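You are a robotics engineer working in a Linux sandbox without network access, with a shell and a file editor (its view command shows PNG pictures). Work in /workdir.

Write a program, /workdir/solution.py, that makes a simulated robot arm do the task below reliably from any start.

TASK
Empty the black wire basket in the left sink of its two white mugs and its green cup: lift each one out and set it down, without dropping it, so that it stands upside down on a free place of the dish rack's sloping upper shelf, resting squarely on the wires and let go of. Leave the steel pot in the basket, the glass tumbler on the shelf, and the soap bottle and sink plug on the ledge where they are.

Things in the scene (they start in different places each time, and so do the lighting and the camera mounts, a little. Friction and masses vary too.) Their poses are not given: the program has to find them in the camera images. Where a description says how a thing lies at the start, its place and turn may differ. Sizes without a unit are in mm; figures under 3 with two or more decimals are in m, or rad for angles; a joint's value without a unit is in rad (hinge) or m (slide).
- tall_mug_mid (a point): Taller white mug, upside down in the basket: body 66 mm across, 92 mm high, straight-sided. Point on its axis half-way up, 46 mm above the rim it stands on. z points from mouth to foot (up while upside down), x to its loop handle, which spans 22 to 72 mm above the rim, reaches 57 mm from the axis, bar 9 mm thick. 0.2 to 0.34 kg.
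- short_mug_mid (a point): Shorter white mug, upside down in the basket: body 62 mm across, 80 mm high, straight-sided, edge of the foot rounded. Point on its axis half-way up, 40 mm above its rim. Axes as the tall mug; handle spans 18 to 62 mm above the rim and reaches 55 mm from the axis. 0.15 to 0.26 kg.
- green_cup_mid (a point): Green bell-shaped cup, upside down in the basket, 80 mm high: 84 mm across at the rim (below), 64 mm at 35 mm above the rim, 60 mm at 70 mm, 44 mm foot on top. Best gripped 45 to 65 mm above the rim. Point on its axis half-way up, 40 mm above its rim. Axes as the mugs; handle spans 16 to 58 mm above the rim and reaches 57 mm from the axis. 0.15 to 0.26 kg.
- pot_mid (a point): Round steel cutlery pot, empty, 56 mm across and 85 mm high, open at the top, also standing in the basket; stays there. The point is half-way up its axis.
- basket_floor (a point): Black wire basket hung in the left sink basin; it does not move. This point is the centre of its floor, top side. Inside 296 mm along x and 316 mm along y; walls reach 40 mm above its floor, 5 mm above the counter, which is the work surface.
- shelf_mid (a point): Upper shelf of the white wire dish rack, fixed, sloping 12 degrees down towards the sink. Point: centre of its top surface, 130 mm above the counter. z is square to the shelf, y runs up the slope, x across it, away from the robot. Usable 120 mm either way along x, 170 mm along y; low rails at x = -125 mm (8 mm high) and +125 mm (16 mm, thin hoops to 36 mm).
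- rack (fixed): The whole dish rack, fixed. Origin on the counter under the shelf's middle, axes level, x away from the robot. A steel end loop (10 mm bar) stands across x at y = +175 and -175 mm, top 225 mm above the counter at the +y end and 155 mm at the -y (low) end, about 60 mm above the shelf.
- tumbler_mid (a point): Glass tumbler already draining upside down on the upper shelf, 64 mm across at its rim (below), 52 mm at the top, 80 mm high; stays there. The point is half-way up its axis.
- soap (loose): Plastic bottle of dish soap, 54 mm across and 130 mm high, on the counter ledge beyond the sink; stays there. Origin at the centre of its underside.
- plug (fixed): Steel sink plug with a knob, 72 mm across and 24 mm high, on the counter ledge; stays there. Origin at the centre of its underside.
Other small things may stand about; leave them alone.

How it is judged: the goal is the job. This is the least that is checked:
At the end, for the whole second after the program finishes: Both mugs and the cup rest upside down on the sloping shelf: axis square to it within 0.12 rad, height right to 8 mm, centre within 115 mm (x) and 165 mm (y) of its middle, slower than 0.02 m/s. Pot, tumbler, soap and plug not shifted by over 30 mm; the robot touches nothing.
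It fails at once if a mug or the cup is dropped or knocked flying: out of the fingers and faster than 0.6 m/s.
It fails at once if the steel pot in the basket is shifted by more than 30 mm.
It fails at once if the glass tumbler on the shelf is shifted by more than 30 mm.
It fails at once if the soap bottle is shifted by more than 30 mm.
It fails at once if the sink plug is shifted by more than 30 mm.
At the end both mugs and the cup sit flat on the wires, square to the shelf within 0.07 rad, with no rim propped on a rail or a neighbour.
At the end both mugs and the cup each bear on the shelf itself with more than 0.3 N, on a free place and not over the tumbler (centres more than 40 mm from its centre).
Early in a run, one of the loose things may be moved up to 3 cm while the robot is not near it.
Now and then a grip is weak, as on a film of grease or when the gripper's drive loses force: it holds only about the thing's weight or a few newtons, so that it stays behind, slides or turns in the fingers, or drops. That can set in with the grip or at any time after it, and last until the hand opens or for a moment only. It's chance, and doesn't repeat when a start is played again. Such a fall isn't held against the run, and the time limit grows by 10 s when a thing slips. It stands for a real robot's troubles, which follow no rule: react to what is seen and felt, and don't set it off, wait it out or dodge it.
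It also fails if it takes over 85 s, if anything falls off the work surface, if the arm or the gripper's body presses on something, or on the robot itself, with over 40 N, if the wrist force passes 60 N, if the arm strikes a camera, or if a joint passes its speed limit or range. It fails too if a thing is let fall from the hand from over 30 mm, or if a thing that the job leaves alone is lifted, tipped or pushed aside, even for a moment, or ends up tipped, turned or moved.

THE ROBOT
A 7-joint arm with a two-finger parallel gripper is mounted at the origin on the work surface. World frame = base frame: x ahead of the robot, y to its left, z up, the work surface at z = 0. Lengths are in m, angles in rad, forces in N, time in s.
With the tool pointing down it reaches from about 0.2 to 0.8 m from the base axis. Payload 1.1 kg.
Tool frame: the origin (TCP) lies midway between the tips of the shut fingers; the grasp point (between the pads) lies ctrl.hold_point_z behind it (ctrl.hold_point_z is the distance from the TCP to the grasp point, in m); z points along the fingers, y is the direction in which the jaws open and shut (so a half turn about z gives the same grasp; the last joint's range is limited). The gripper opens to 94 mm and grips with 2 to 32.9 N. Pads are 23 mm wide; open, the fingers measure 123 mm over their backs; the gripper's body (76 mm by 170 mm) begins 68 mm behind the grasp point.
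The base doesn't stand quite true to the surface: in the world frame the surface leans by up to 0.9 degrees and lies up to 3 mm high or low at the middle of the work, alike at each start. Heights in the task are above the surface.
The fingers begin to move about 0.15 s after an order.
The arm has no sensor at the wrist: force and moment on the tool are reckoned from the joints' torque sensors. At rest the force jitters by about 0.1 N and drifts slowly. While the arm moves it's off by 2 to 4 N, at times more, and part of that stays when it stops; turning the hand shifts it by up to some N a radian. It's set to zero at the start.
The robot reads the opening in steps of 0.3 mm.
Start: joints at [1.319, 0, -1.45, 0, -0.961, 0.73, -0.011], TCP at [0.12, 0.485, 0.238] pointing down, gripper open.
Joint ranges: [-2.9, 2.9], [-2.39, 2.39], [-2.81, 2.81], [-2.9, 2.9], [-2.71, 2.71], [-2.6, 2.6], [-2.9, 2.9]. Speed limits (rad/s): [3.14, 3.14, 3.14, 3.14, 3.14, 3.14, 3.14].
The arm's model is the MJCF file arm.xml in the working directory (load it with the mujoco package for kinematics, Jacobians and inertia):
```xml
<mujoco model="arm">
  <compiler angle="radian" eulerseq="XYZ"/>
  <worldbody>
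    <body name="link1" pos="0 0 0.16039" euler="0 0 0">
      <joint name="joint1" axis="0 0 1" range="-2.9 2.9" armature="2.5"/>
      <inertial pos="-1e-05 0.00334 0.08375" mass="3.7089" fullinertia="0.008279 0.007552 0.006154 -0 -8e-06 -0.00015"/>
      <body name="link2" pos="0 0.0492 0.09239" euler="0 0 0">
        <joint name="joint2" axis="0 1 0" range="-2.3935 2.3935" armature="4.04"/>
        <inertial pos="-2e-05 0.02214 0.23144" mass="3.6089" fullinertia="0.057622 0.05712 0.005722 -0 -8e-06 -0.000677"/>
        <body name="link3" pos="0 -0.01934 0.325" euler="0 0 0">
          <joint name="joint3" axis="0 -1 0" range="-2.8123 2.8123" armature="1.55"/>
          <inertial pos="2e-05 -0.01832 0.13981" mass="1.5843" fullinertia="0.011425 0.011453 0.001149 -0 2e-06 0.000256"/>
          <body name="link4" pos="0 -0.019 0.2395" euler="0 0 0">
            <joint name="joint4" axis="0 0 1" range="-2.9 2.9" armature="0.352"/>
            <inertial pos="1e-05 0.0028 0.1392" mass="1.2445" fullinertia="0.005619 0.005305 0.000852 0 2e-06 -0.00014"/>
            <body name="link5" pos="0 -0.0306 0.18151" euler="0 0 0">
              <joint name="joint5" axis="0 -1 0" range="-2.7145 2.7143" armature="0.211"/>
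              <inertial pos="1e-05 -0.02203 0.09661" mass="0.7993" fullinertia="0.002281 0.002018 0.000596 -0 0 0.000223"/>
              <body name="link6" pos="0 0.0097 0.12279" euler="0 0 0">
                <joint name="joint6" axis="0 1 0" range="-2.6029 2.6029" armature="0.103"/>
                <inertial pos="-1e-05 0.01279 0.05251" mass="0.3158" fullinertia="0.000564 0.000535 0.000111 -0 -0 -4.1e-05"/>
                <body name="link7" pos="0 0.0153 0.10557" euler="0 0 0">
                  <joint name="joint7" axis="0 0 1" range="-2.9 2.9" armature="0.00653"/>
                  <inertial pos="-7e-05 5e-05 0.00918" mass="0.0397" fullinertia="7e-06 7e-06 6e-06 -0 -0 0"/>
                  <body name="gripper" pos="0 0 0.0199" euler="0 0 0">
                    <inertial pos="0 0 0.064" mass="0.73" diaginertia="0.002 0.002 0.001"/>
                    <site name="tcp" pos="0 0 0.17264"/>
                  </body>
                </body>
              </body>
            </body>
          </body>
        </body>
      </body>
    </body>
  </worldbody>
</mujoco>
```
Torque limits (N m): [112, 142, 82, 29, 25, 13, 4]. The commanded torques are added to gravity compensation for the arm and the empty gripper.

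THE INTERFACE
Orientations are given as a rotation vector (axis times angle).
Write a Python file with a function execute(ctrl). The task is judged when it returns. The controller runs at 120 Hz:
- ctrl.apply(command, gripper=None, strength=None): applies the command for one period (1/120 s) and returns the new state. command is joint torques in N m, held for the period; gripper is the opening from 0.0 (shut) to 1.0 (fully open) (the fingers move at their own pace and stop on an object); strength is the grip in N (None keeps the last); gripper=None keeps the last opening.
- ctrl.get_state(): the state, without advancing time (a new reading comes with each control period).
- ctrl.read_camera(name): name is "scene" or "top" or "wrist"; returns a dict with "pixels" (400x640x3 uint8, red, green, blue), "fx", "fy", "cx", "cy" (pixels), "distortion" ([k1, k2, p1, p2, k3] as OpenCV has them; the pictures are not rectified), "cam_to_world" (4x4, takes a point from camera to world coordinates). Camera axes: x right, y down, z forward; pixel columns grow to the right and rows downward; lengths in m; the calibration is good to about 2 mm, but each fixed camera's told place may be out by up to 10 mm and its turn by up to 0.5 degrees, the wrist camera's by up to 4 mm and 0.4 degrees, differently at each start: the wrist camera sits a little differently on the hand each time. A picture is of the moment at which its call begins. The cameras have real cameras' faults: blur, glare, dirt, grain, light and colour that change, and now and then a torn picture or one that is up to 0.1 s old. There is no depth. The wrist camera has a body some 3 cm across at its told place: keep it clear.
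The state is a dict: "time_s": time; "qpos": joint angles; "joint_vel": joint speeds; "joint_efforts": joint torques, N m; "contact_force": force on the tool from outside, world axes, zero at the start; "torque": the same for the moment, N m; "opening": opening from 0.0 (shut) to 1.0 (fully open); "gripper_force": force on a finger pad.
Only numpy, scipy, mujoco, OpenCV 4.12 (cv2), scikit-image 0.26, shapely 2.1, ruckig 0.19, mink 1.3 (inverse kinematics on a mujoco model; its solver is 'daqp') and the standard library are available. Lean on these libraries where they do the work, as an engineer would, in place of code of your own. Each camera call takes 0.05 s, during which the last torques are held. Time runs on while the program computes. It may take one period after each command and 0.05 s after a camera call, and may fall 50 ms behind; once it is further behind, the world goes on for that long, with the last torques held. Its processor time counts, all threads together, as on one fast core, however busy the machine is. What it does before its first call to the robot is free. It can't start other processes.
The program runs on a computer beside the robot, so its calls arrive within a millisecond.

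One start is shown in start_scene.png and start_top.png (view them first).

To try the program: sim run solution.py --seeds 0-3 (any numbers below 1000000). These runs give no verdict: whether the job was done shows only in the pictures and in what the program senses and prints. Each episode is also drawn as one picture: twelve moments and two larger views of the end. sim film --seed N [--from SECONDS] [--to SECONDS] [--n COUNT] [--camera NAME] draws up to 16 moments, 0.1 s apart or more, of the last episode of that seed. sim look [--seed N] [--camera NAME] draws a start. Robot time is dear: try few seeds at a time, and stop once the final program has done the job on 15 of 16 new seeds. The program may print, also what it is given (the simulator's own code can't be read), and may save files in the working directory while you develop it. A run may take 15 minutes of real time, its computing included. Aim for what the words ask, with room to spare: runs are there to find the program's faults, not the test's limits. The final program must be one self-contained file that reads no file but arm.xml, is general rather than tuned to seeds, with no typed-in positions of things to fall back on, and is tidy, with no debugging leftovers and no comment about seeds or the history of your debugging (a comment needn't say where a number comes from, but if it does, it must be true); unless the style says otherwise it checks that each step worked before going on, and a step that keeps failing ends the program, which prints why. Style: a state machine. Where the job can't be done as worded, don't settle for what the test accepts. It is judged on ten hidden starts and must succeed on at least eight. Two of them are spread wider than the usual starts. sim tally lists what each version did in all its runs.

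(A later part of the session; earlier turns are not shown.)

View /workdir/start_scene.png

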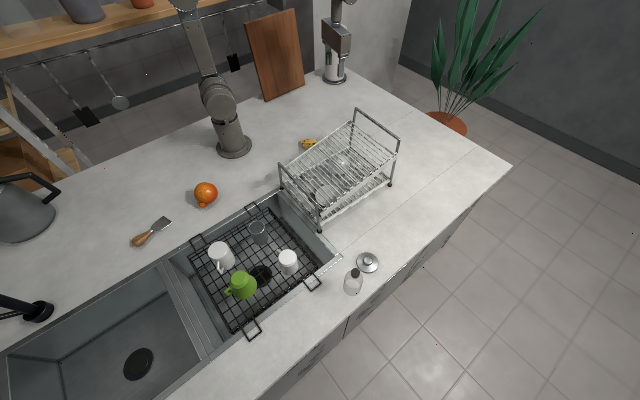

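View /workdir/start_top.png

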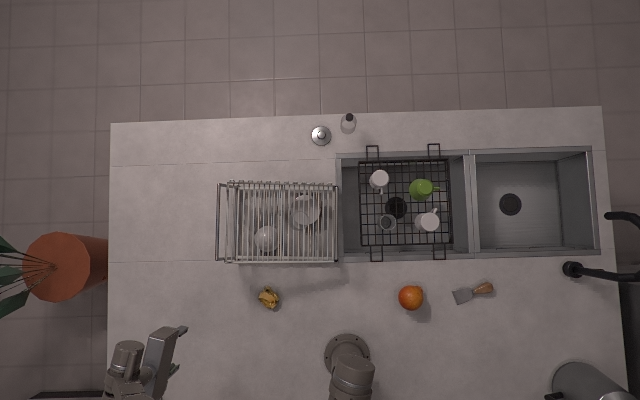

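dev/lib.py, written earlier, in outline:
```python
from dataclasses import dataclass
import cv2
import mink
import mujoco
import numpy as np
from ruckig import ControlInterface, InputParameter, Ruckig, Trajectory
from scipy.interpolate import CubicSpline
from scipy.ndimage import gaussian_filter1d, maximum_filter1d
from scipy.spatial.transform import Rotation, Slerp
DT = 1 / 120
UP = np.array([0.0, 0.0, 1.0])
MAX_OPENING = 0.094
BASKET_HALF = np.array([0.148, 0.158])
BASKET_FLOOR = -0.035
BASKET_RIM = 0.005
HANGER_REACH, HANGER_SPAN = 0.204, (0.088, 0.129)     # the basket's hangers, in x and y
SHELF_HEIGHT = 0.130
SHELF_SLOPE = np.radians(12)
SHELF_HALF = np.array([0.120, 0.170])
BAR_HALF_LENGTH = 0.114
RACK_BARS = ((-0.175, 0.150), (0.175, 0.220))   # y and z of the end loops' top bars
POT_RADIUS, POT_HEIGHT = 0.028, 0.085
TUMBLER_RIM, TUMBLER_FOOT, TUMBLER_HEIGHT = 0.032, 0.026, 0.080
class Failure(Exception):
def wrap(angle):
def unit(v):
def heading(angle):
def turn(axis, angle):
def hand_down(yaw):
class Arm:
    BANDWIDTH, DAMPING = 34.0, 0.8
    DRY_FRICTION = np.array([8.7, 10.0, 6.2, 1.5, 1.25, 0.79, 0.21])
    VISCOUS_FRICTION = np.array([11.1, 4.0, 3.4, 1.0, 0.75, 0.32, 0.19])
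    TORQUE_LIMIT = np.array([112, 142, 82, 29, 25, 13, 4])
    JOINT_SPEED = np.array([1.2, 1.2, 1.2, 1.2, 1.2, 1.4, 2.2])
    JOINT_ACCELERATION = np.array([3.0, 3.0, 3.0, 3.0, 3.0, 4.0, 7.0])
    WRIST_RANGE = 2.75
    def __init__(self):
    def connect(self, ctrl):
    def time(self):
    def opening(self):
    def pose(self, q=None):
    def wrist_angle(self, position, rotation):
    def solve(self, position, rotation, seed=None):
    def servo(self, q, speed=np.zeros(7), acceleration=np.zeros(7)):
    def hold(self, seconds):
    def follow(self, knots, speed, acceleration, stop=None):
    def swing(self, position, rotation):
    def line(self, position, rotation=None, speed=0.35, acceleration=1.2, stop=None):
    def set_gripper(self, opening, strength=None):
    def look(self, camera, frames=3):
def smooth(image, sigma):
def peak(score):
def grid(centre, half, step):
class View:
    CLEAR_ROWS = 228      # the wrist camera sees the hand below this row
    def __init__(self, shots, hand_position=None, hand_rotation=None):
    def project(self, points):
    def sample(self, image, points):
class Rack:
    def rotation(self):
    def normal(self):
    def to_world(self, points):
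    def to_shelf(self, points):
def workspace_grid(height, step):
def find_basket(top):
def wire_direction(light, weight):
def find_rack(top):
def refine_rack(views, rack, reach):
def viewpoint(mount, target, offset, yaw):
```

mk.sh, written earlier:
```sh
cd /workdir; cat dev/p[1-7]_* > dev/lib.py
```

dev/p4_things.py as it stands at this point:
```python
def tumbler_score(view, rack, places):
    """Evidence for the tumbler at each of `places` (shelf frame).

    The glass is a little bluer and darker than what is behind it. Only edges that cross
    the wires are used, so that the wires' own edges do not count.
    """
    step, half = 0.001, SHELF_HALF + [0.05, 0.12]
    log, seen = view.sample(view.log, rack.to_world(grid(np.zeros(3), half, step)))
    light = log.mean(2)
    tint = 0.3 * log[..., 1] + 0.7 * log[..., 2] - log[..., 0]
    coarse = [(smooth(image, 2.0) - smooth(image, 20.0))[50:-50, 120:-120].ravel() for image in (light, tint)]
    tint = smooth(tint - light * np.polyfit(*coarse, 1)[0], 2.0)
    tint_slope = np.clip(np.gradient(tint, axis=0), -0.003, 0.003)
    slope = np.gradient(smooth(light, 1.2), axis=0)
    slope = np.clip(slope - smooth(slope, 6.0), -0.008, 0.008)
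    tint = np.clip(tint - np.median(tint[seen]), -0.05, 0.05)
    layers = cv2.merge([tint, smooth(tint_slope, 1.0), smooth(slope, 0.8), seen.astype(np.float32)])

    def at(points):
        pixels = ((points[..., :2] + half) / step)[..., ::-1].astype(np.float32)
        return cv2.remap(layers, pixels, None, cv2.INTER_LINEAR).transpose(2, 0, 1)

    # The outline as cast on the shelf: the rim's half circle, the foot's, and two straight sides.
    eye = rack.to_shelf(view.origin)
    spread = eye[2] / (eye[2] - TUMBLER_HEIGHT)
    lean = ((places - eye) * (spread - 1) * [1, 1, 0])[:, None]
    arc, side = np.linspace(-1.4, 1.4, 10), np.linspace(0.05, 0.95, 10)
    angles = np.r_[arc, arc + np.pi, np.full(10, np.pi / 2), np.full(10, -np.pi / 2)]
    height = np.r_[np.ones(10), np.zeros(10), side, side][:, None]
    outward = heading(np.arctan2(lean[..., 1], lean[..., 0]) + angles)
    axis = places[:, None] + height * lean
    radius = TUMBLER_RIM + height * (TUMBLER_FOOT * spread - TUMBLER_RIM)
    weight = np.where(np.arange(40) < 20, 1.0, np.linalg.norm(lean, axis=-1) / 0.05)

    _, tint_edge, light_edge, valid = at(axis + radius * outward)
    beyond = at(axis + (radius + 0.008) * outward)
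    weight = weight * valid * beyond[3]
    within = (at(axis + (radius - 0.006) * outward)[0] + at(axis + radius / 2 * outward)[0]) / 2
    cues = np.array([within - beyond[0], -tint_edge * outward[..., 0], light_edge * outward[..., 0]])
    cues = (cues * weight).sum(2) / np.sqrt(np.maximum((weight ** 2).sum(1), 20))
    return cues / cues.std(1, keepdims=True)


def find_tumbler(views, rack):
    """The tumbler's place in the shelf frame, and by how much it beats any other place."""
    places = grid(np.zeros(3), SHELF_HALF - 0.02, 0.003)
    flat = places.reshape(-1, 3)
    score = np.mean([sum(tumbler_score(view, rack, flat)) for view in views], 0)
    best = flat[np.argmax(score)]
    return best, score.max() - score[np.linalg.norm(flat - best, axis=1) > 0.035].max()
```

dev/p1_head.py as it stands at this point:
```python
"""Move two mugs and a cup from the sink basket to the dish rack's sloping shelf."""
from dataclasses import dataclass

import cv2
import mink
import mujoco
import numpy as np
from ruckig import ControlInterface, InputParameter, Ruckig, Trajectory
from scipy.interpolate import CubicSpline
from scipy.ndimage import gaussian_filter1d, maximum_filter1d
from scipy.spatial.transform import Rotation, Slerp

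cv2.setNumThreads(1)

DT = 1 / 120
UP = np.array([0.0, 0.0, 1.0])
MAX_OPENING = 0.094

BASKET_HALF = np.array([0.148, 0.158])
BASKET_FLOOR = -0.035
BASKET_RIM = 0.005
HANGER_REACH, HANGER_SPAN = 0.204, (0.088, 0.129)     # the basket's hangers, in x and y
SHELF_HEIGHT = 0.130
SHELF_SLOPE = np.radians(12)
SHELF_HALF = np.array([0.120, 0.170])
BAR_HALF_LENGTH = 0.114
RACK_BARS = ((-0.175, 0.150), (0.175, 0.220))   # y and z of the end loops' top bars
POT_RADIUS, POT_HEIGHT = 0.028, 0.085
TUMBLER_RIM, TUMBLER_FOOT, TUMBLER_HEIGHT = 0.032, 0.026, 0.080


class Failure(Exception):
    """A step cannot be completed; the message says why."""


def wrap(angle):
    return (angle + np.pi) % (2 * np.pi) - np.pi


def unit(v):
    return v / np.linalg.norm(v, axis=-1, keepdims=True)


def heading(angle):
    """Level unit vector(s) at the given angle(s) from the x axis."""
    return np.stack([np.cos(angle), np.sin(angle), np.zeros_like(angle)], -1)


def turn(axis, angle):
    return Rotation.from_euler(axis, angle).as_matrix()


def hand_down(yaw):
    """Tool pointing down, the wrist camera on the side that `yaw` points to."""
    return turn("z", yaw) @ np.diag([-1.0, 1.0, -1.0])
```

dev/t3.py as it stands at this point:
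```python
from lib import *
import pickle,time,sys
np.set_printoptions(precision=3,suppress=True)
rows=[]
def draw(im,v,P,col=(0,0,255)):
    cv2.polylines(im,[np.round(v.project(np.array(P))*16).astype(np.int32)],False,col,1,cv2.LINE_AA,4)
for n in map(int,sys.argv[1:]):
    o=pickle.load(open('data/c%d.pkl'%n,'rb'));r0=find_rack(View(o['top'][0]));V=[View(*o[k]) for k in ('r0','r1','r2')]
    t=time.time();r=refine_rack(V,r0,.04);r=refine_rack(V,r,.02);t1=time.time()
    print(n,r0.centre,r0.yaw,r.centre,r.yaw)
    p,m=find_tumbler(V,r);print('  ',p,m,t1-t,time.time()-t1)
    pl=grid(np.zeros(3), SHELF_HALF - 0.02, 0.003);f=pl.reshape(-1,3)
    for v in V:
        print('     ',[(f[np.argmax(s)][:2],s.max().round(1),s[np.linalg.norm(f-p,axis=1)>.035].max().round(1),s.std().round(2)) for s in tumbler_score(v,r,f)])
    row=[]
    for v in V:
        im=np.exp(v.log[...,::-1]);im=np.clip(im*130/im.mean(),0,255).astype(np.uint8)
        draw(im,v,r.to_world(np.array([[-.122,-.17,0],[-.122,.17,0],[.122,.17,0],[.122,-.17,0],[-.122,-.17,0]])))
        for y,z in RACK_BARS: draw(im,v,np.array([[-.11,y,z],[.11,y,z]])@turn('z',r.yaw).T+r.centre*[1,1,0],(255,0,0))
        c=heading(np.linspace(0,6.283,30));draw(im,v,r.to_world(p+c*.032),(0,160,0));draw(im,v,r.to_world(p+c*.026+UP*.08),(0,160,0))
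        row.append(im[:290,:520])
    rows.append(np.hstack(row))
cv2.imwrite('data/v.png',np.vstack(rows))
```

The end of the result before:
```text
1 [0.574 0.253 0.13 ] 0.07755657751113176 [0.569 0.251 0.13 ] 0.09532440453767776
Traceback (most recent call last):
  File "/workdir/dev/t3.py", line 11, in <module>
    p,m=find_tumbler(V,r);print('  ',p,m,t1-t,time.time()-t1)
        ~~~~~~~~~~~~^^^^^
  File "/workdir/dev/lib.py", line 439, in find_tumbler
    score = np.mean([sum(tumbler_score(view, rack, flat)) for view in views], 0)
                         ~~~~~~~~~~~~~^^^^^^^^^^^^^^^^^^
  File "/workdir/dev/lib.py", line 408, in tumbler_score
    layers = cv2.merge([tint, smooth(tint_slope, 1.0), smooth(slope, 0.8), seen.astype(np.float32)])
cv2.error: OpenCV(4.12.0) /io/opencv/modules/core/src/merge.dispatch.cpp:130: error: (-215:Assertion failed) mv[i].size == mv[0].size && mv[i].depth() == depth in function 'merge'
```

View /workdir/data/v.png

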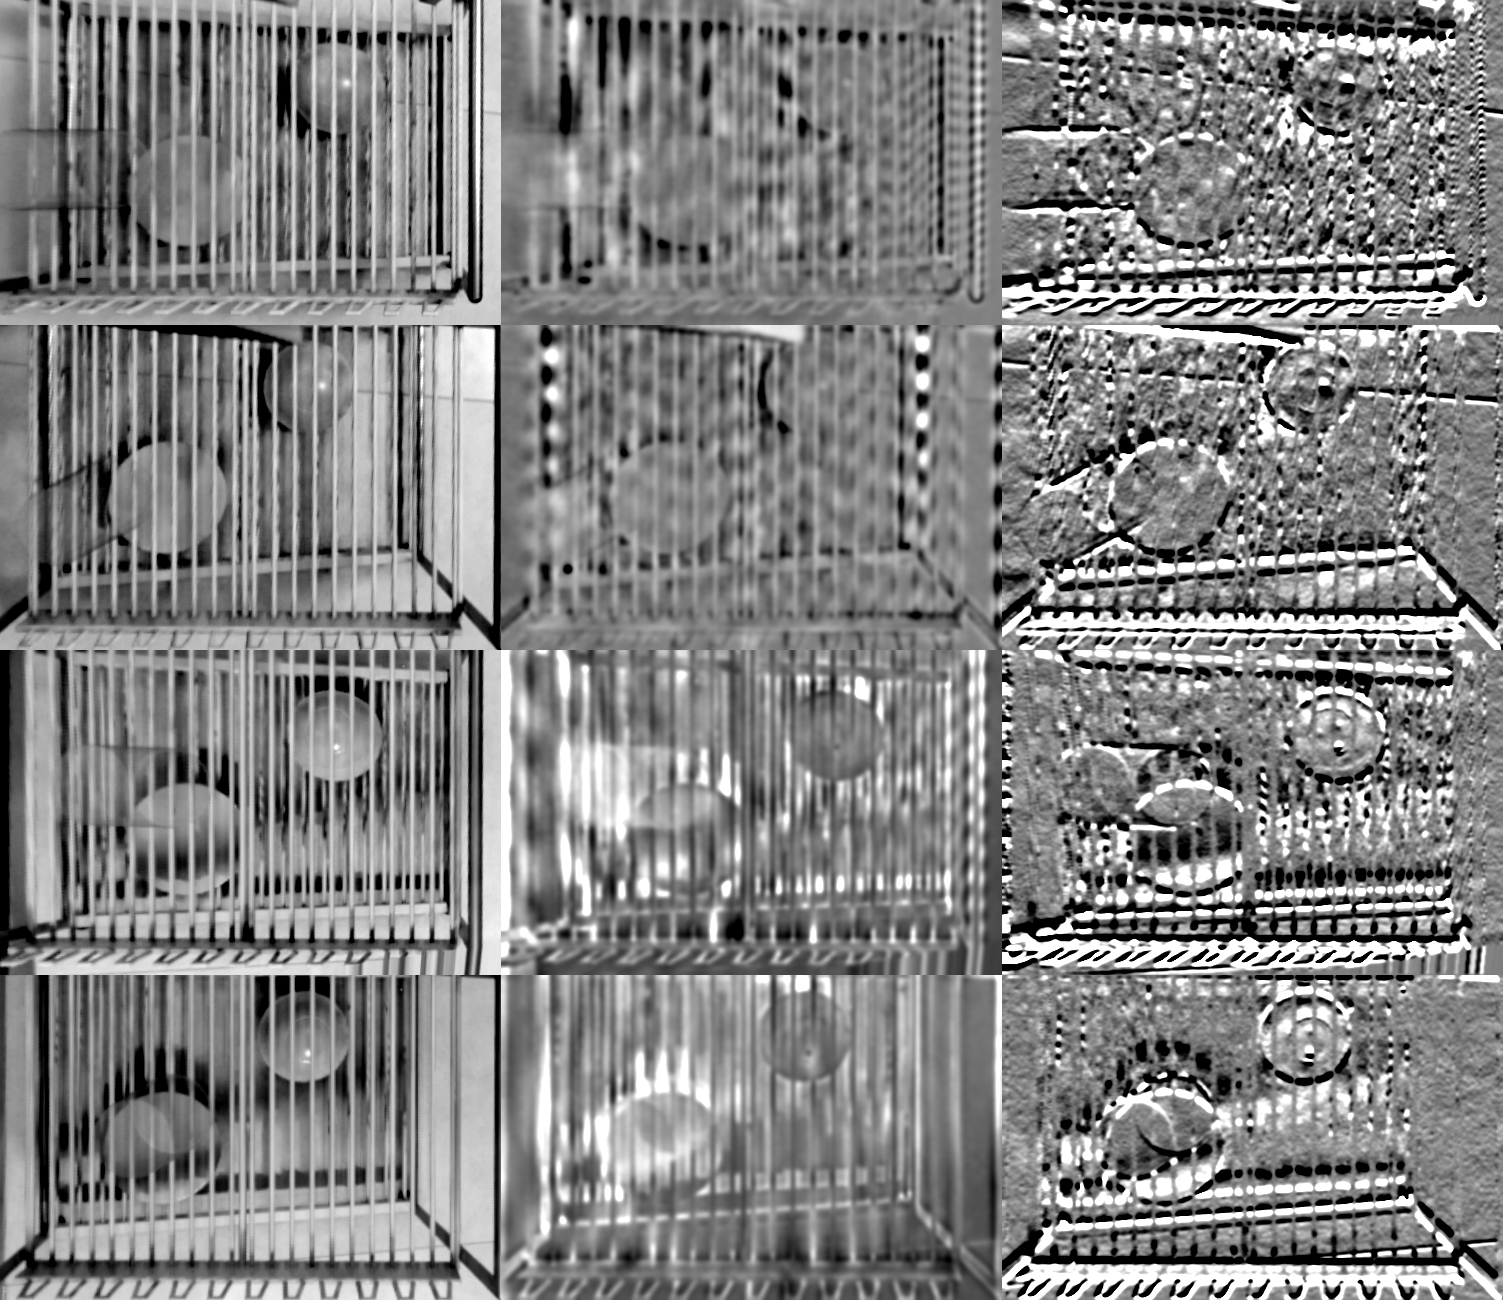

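```bash
cd /workdir; sed -i 's/layers = cv2.merge(.*/layers = np.dstack([tint, smooth(tint_slope, 1.0), smooth(slope, 0.8), seen]).astype(np.float32)/' dev/p4_things.py; sh dev/mk.sh; python3 dev/t3.py 1 2 3 4 5 | sed 's/np.float..//g;s/array//g'
```

View /workdir/data/v.png

```text
1 [0.574 0.253 0.13 ] 0.07755657751113176 [0.569 0.251 0.13 ] 0.09532440453767776
   [-0.039  0.069  0.   ] 8.644790579074105 0.018108606338500977 0.2676084041595459
      [(([-0.057,  0.024]), (4.9), (4.9), (1.0)), (([-0.039,  0.069]), (5.1), (3.8), (1.0)), (([ 0.036, -0.048]), (4.7), (4.7), (1.0))]
      [(([-0.033,  0.069]), (5.2), (4.2), (1.0)), (([-0.069, -0.138]), (4.7), (4.7), (1.0)), (([-0.039,  0.069]), (7.1), (4.2), (1.0))]
      [(([-0.039,  0.069]), (4.1), (3.9), (1.0)), (([-0.042,  0.069]), (4.5), (4.0), (1.0)), (([-0.039,  0.072]), (6.9), (4.0), (1.0))]
2 [0.391 0.326 0.13 ] 0.013520787004381418 [0.393 0.336 0.13 ] 0.022353146458044648
   [-0.015 -0.093  0.   ] 9.562842613436 0.018283843994140625 0.23854303359985352
      [(([-0.015, -0.093]), (5.3), (2.7), (1.0)), (([-0.015, -0.096]), (6.4), (3.8), (1.0)), (([ 0.033, -0.021]), (4.4), (4.4), (1.0))]
      [(([-0.015, -0.096]), (4.7), (2.7), (1.0)), (([-0.015, -0.096]), (7.0), (3.1), (1.0)), (([-0.09 , -0.147]), (5.0), (5.0), (1.0))]
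      [(([-0.015, -0.096]), (5.4), (3.6), (1.0)), (([-0.015, -0.096]), (5.7), (3.7), (1.0)), (([-0.06 ,  0.144]), (4.9), (4.9), (1.0))]
3 [0.403 0.341 0.13 ] 0.06560931098647416 [0.41  0.345 0.13 ] 0.08371708798222244
   [ 0.021 -0.108  0.   ] 3.7231813066943387 0.01816248893737793 0.2512545585632324
      [(([ 0.021, -0.102]), (2.7), (2.5), (1.0)), (([ 0.018, -0.12 ]), (3.0), (2.9), (1.0)), (([ 0.021, -0.12 ]), (4.1), (3.7), (1.0))]
      [(([ 0.021, -0.105]), (3.4), (2.8), (1.0)), (([ 0.012, -0.129]), (4.1), (3.3), (1.0)), (([-0.072, -0.057]), (4.9), (4.9), (1.0))]
      [(([-0.075, -0.129]), (3.8), (3.8), (1.0)), (([0.039, 0.117]), (3.3), (3.3), (1.0)), (([-0.06,  0.12]), (4.4), (4.4), (1.0))]
4 [0.422 0.315 0.13 ] 0.023495295317843556 [0.42  0.323 0.13 ] 0.0059802213800139725
   [ 0.012 -0.048  0.   ] 9.982605957372787 0.018651485443115234 0.24477076530456543
      [(([ 0.012, -0.048]), (6.0), (3.3), (1.0)), (([ 0.012, -0.051]), (6.1), (3.6), (1.0)), (([ 0.042, -0.039]), (3.4), (3.4), (1.0))]
      [(([ 0.012, -0.048]), (5.3), (4.1), (1.0)), (([ 0.012, -0.048]), (6.5), (3.5), (1.0)), (([ 0.009, -0.045]), (6.4), (5.4), (1.0))]
      [(([ 0.012, -0.048]), (5.8), (3.5), (1.0)), (([ 0.012, -0.048]), (5.4), (4.4), (1.0)), (([ 0.036, -0.081]), (4.3), (4.3), (1.0))]
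5 [0.516 0.236 0.13 ] 0.018401526613160968 [0.521 0.245 0.13 ] 0.004829166980925947
   [-0.006 -0.066  0.   ] 7.351319841530615 0.01842975616455078 0.24123120307922363
      [(([-0.006, -0.063]), (4.3), (3.3), (1.0)), (([-0.006, -0.066]), (4.9), (3.0), (1.0)), (([ 0.027, -0.021]), (3.7), (3.7), (1.0))]
      [(([-0.003, -0.066]), (6.0), (3.3), (1.0)), (([-0.003, -0.063]), (7.5), (3.6), (1.0)), (([-0.063,  0.051]), (4.8), (4.8), (1.0))]
      [(([-0.006, -0.066]), (3.7), (2.5), (1.0)), (([-0.006, -0.06 ]), (3.8), (3.3), (1.0)), (([-0.042,  0.012]), (4.2), (4.2), (1.0))]
```

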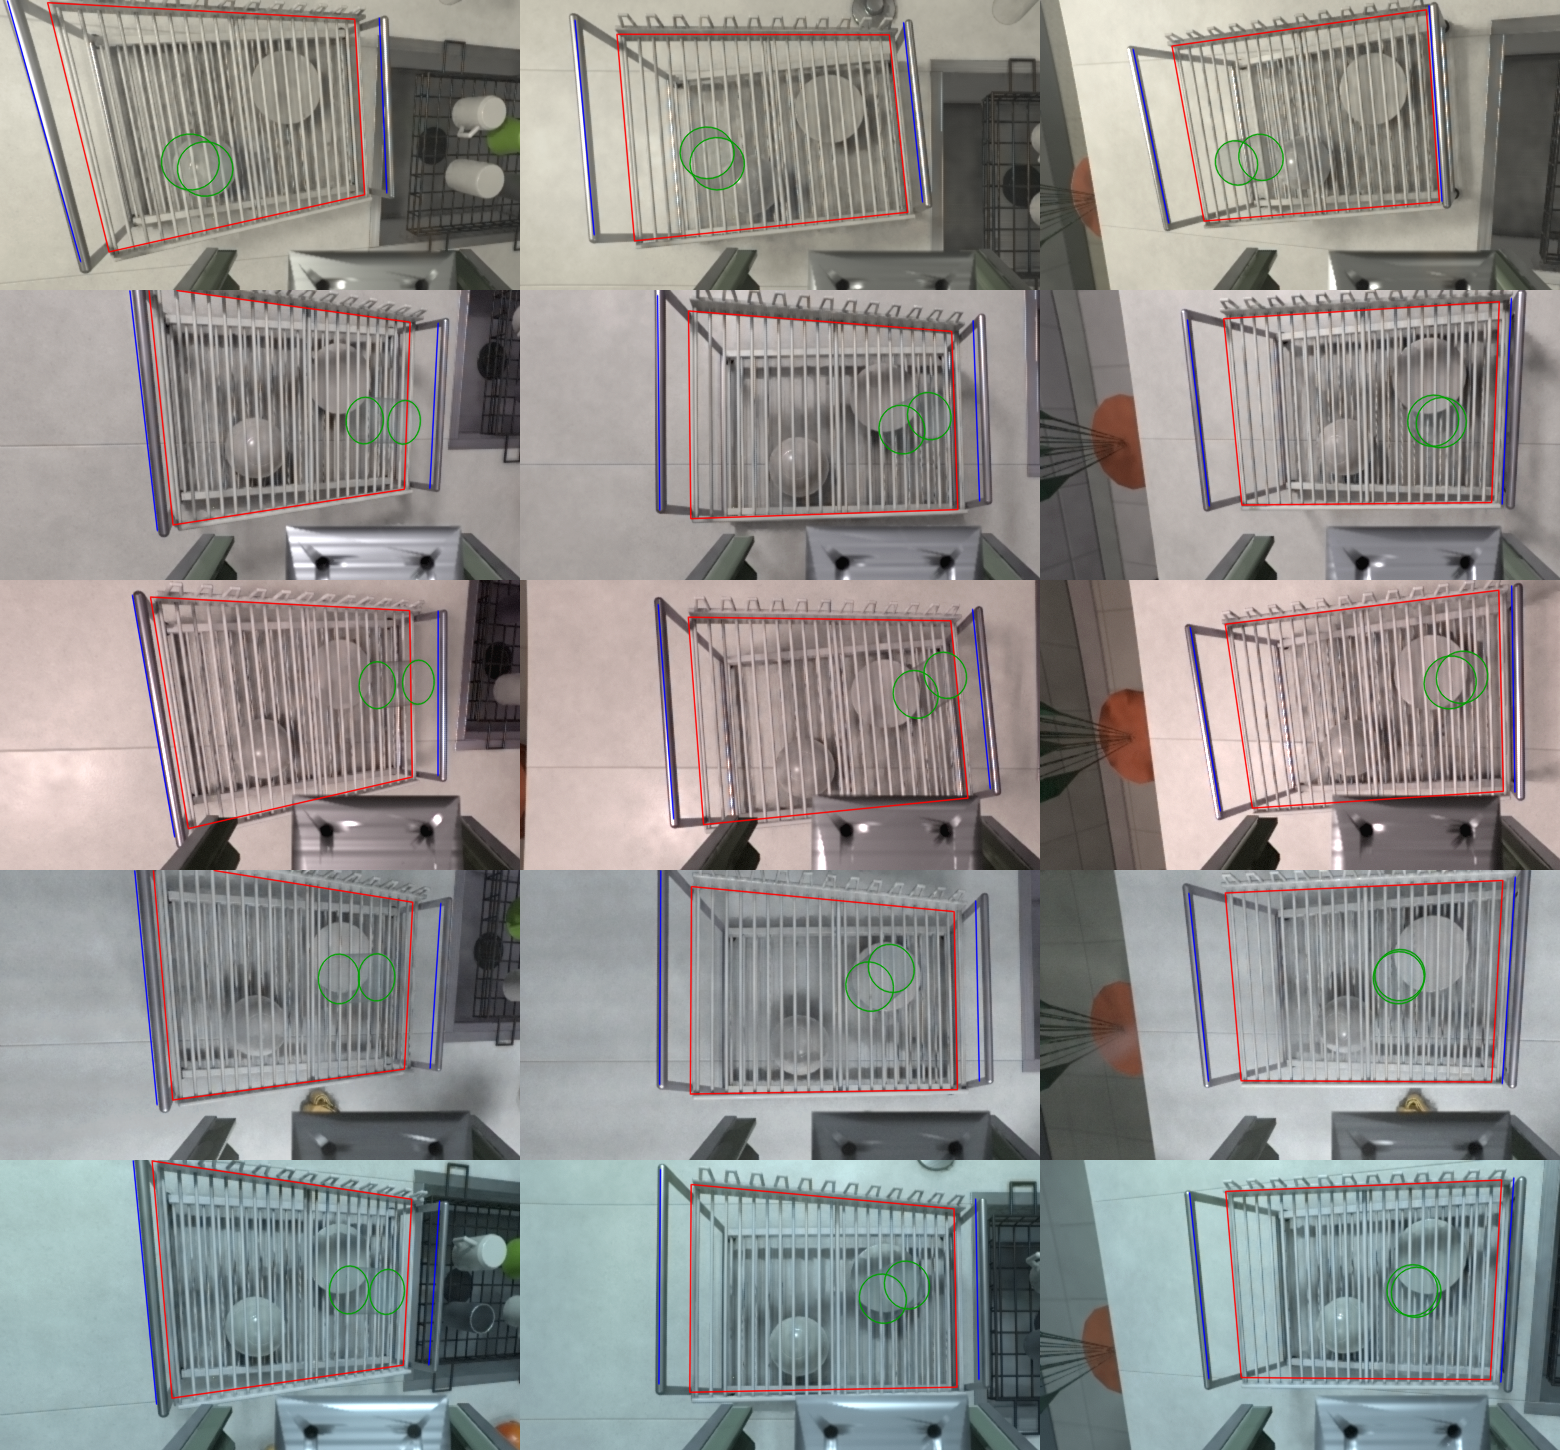

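```bash
cd /workdir; python3 - <<'E'
s=open('dev/p4_things.py').read()
s=s.replace('''    layers = np.dstack([tint, smooth(tint_slope, 1.0), smooth(slope, 0.8), seen]).astype(np.float32)
''','''    relief = smooth(np.abs(slope), 1.0) - smooth(np.abs(slope), 5.0)
    layers = np.dstack([tint, smooth(tint_slope, 1.0), relief, seen]).astype(np.float32)
''').replace("light_edge * outward[..., 0]])","light_edge * np.abs(outward[..., 0])])").replace("np.clip(slope - smooth(slope, 6.0), -0.008, 0.008)","np.clip(slope, -0.015, 0.015)")
open('dev/p4_things.py','w').write(s)
s=open('dev/p1_head.py').read()
s=s.replace('''class Failure''','''@dataclass(frozen=True)
class Shape:
    """A thing that is round about its axis. Heights are above the edge it stands on."""
    name: str
    profile: tuple              # (height, radius) pairs from the bottom up
    handle: tuple = None        # lowest height, highest height, reach from the axis
    grip_height: float = None

    @property
    def height(self):
        return self.profile[-1][0]

    @property
    def radius(self):
        return max(radius for _, radius in self.profile)

    def radius_at(self, height):
        return np.interp(height, *zip(*self.profile))


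TALL_MUG = Shape("tall mug", ((0, 0.033), (0.092, 0.033)), (0.022, 0.072, 0.057), 0.058)
SHORT_MUG = Shape("short mug", ((0, 0.031), (0.075, 0.031), (0.080, 0.029)), (0.018, 0.062, 0.055), 0.053)
CUP = Shape("green cup", ((0, 0.042), (0.035, 0.032), (0.070, 0.030), (0.080, 0.022)),
            (0.016, 0.058, 0.057), 0.053)
POT = Shape("pot", ((0, 0.028), (0.085, 0.028)))


class Failure''').replace("POT_RADIUS, POT_HEIGHT = 0.028, 0.085\n","")
open('dev/p1_head.py','w').write(s)
E
cat > dev/p5_mugs.py <<'E'
def cue_image(view, shape):
    """The picture in which this kind of thing stands out."""
    if shape is CUP:
        return np.clip(view.green / 0.25, 0, 1)
    if shape is POT:
        return view.light
    return view.light - 3 * np.clip(view.green - 0.1, 0, 1)


def locate(view, shape, near, reach, frame=np.eye(3), avoid=()):
    """Where `shape` stands, within `reach` of `near` on the plane that `frame` spans.

    Matches the cup's green silhouette, the pot's bright lip or a mug's flat white foot in the
    picture rectified on the plane of the thing's top. Returns its base point and the contrast.
    """
    step, band = 0.001, 6
    top = near + frame[:, 2] * shape.height
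    margin = round(shape.radius / step) + (35 if shape is CUP else 2 * band)
    offsets = grid(np.zeros(3), np.asarray(reach) + margin * step, step) @ frame.T
    image, seen = view.sample(cue_image(view, shape), top + offsets)

    eye = (view.origin - top) @ frame
    body = np.zeros((2 * margin + 1,) * 2, np.uint8)
    for height in np.linspace(0, shape.height, 17) if shape is CUP else [shape.height]:
        scale = eye[2] / (eye[2] + shape.height - height)
        centre = 16 * (margin + eye[1::-1] * (1 - scale) / step)
        cv2.circle(body, np.round(centre).astype(int), round(16 * shape.radius_at(height) * scale / step),
                   1, -1, shift=4)
    depth = (cv2.distanceTransform(body, cv2.DIST_L2, 5)
             - cv2.distanceTransform(1 - body, cv2.DIST_L2, 5))

    def mean(values, region):
        return cv2.filter2D(values, -1, region.astype(np.float32) / int(region.sum()))

    inner, outer = (depth > 0) & (depth < band), (depth < 0) & (depth > -band)
    if shape is POT:
        lip = np.minimum(cv2.morphologyEx(image, cv2.MORPH_TOPHAT, np.ones((7, 7), np.uint8)), 0.3)
        score = 3 * (mean(lip, (depth > 0) & (depth < 2.5)) - mean(lip, (depth < -2) & outer))
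    else:
        score = mean(image, inner) - mean(image, outer)
    if shape in (TALL_MUG, SHORT_MUG):
        core = depth > 4
        score -= 2 * np.sqrt(np.maximum(mean(image ** 2, core) - mean(image, core) ** 2, 0))
    score[mean(seen.astype(np.float32), inner) < 0.8] = -1
    for other in avoid:
        score[np.linalg.norm(near + offsets - other, axis=-1) < 0.055] = -1
    score, offsets = score[margin:-margin, margin:-margin], offsets[margin:-margin, margin:-margin]
    return near + offsets[peak(score)], float(score.max())


def foot_radius(view, base, height):
    """Radius of a white mug's top disc, supposing that it lies `height` above `base`."""
    radii = np.arange(0.022, 0.042, 0.00025)
    points = base + height * UP + heading(np.linspace(0, 2 * np.pi, 48))[:, None] * radii[:, None]
    light, _ = view.sample(view.light, points)
    return np.median(radii[np.argmin(gaussian_filter1d(light, 2, order=1), axis=1)])


HANDLE_ANGLES = np.radians(np.arange(0, 360, 4))


def handle_score(view, shape, base, frame=np.eye(3)):
    """For each of HANDLE_ANGLES, how much a bar there stands out from what is beside it."""
    low, high, reach = shape.handle
    radii = np.r_[np.linspace(shape.radius_at(high) + 0.007, reach - 0.006, 6), np.full(3, reach - 0.005)]
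    heights = np.r_[np.linspace(high - 0.003, high - 0.009, 6), np.linspace(high - 0.015, low + 0.015, 3)]
    bar = heading(HANDLE_ANGLES)[:, None] * radii[:, None] + heights[:, None] * UP
    beside = heading(HANDLE_ANGLES + np.pi / 2)[:, None]
    image = smooth(cue_image(view, shape), 1.0)
    samples = [view.sample(image, base + (bar + shift * beside) @ frame.T) for shift in (-0.009, 0, 0.009)]
    (left, _), (middle, seen), (right, _) = samples
    contrast = (middle - np.maximum(left, right)) + 0.5 * (middle - np.minimum(left, right))
    return (np.clip(contrast, 0, 0.6) * seen).mean(1)


def survey_basket(view, basket):
    """Base points of everything in the basket, from one view of the whole of it."""
    floor = np.r_[basket[:2], BASKET_FLOOR]
    reach, found = BASKET_HALF - 0.02, {}
    for shape in (CUP, TALL_MUG, SHORT_MUG, POT):
        found[shape], _ = locate(view, shape, floor, reach, avoid=list(found.values()))
    mugs = sorted((found[SHORT_MUG], found[TALL_MUG]), key=lambda base: foot_radius(view, base, TALL_MUG.height))
    found[SHORT_MUG], found[TALL_MUG] = mugs
    return {shape: locate(view, shape, base, 0.015) for shape, base in found.items()}


E
sh dev/mk.sh;python3 dev/t3.py 1 2 3 4 5 | sed 's/np.float..//g;s/array//g' | grep '^   \['
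cat > dev/t5.py <<'E'
from lib import *
import pickle,time,sys
np.set_printoptions(precision=4,suppress=True)
rows=[]
def draw(im,v,P,col=(0,0,255)):
    cv2.polylines(im,[np.round(v.project(np.array(P))*16).astype(np.int32)],False,col,1,cv2.LINE_AA,4)
for n in map(int,sys.argv[1:]):
    o=pickle.load(open('data/c%d.pkl'%n,'rb'));b=find_basket(View(o['top'][0]));V=[View(*o[k]) for k in ('b0','b1')]
    t=time.time();S=[survey_basket(v,b) for v in V];print(n,time.time()-t)
    H={}
    for sh in S[0]:
        print('  ',sh.name,S[0][sh][0][:2],(S[0][sh][0]-S[1][sh][0])[:2],[round(s[sh][1],2) for s in S],[foot_radius(v,s[sh][0],.092).round(4) for v,s in zip(V,S)],end=' ')
        if sh.handle:
            h=sum(handle_score(v,sh,s[sh][0]) for v,s in zip(V,S));H[sh]=a=HANDLE_ANGLES[h.argmax()];print(h.max().round(2),h[abs(wrap(HANDLE_ANGLES-a))>.5].max().round(2),end='')
        print()
    row=[]
    for v,s in zip(V,S):
        im=np.exp(v.log[...,::-1]);im=np.clip(im*130/im.mean(),0,255).astype(np.uint8)
        c=heading(np.linspace(0,6.283,30))
        for (sh,(p,_)),col in zip(s.items(),[(0,255,255),(0,0,255),(255,0,0),(255,0,255)]):
            draw(im,v,p+UP*sh.height+c*sh.profile[-1][1],col)
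            if sh.handle: draw(im,v,[p+UP*sh.handle[1]+heading(H[sh])*r for r in (.035,.07)],col)
        row.append(cv2.resize(im[:240,180:460],None,fx=1.4,fy=1.4))
    rows.append(np.hstack(row))
if len(rows)%2: rows.append(rows[0]*0)
cv2.imwrite('data/v.png',np.vstack([np.hstack(rows[i:i+2]) for i in range(0,len(rows),2)]))
E
python3 dev/t5.py 1 2 3 4 5| sed 's/np.float..//g;s/array//g'
```

View /workdir/data/v.png

```text
   [-0.039  0.069  0.   ] 11.439533359855975 0.0191953182220459 0.2784883975982666
   [-0.015 -0.093  0.   ] 10.415540046403503 0.019959688186645508 0.2539482116699219
   [ 0.021 -0.108  0.   ] 6.598868216464353 0.019665956497192383 0.26114463806152344
   [ 0.012 -0.051  0.   ] 13.262007777869854 0.021521806716918945 0.2750818729400635
   [-0.006 -0.063  0.   ] 10.731399459431838 0.019231081008911133 0.24918270111083984
1 0.2959158420562744
   green cup [ 0.547 -0.293] [-0.004  0.006] [0.55, 0.52] [(0.0293), (0.028)] 1.2 0.21
   tall mug [ 0.47  -0.192] [-0.004  0.006] [0.41, 0.48] [(0.0315), (0.032)] 1.1 0.48
   short mug [ 0.591 -0.194] [-0.004  0.006] [0.46, 0.48] [(0.0274), (0.0274)] 1.16 0.51
   pot [ 0.445 -0.303] [-0.004  0.005] [0.44, 0.44] [(0.0321), (0.0333)] 
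2 0.2914602756500244
   green cup [ 0.58  -0.333] [0.002 0.001] [0.64, 0.61] [(0.0245), (0.0246)] 1.08 0.26
   tall mug [ 0.578 -0.169] [0.002 0.001] [0.43, 0.44] [(0.0313), (0.0315)] 1.02 1.0
   short mug [ 0.464 -0.289] [0.002 0.001] [0.58, 0.59] [(0.0298), (0.0298)] 1.2 0.69
   pot [ 0.443 -0.188] [0.002 0.   ] [0.49, 0.48] [(0.0303), (0.0296)] 
3 0.3086109161376953
   green cup [ 0.457 -0.248] [-0.002 -0.006] [0.62, 0.61] [(0.0303), (0.0306)] 1.06 0.27
   tall mug [ 0.56  -0.226] [-0.003 -0.006] [0.74, 0.8] [(0.0325), (0.0329)] 1.2 1.08
   short mug [ 0.444 -0.123] [-0.003 -0.006] [0.69, 0.72] [(0.0286), (0.0286)] 1.2 0.71
   pot [ 0.594 -0.11 ] [-0.003 -0.006] [0.42, 0.41] [(0.0275), (0.0275)] 
4 0.31826233863830566
   green cup [ 0.566 -0.175] [-0.002  0.001] [0.39, 0.54] [(0.0262), (0.0262)] 1.19 0.37
   tall mug [ 0.435 -0.176] [-0.002  0.001] [0.43, 0.41] [(0.0318), (0.0323)] 0.71 0.57
   short mug [ 0.605 -0.296] [-0.001  0.002] [0.45, 0.39] [(0.0316), (0.0319)] 1.2 0.61
   pot [ 0.464 -0.303] [-0.001  0.002] [0.58, 0.49] [(0.0273), (0.0275)] 
5 0.32517099380493164
   green cup [ 0.581 -0.254] [0.002 0.004] [0.5, 0.48] [(0.0268), (0.0256)] 1.01 0.49
   tall mug [ 0.473 -0.264] [0.001 0.003] [0.5, 0.53] [(0.0325), (0.0325)] 1.13 0.72
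   short mug [ 0.584 -0.123] [0.001 0.003] [0.58, 0.58] [(0.0285), (0.0284)] 1.2 0.56
   pot [ 0.465 -0.107] [0.001 0.003] [0.47, 0.47] [(0.0283), (0.0276)]
```

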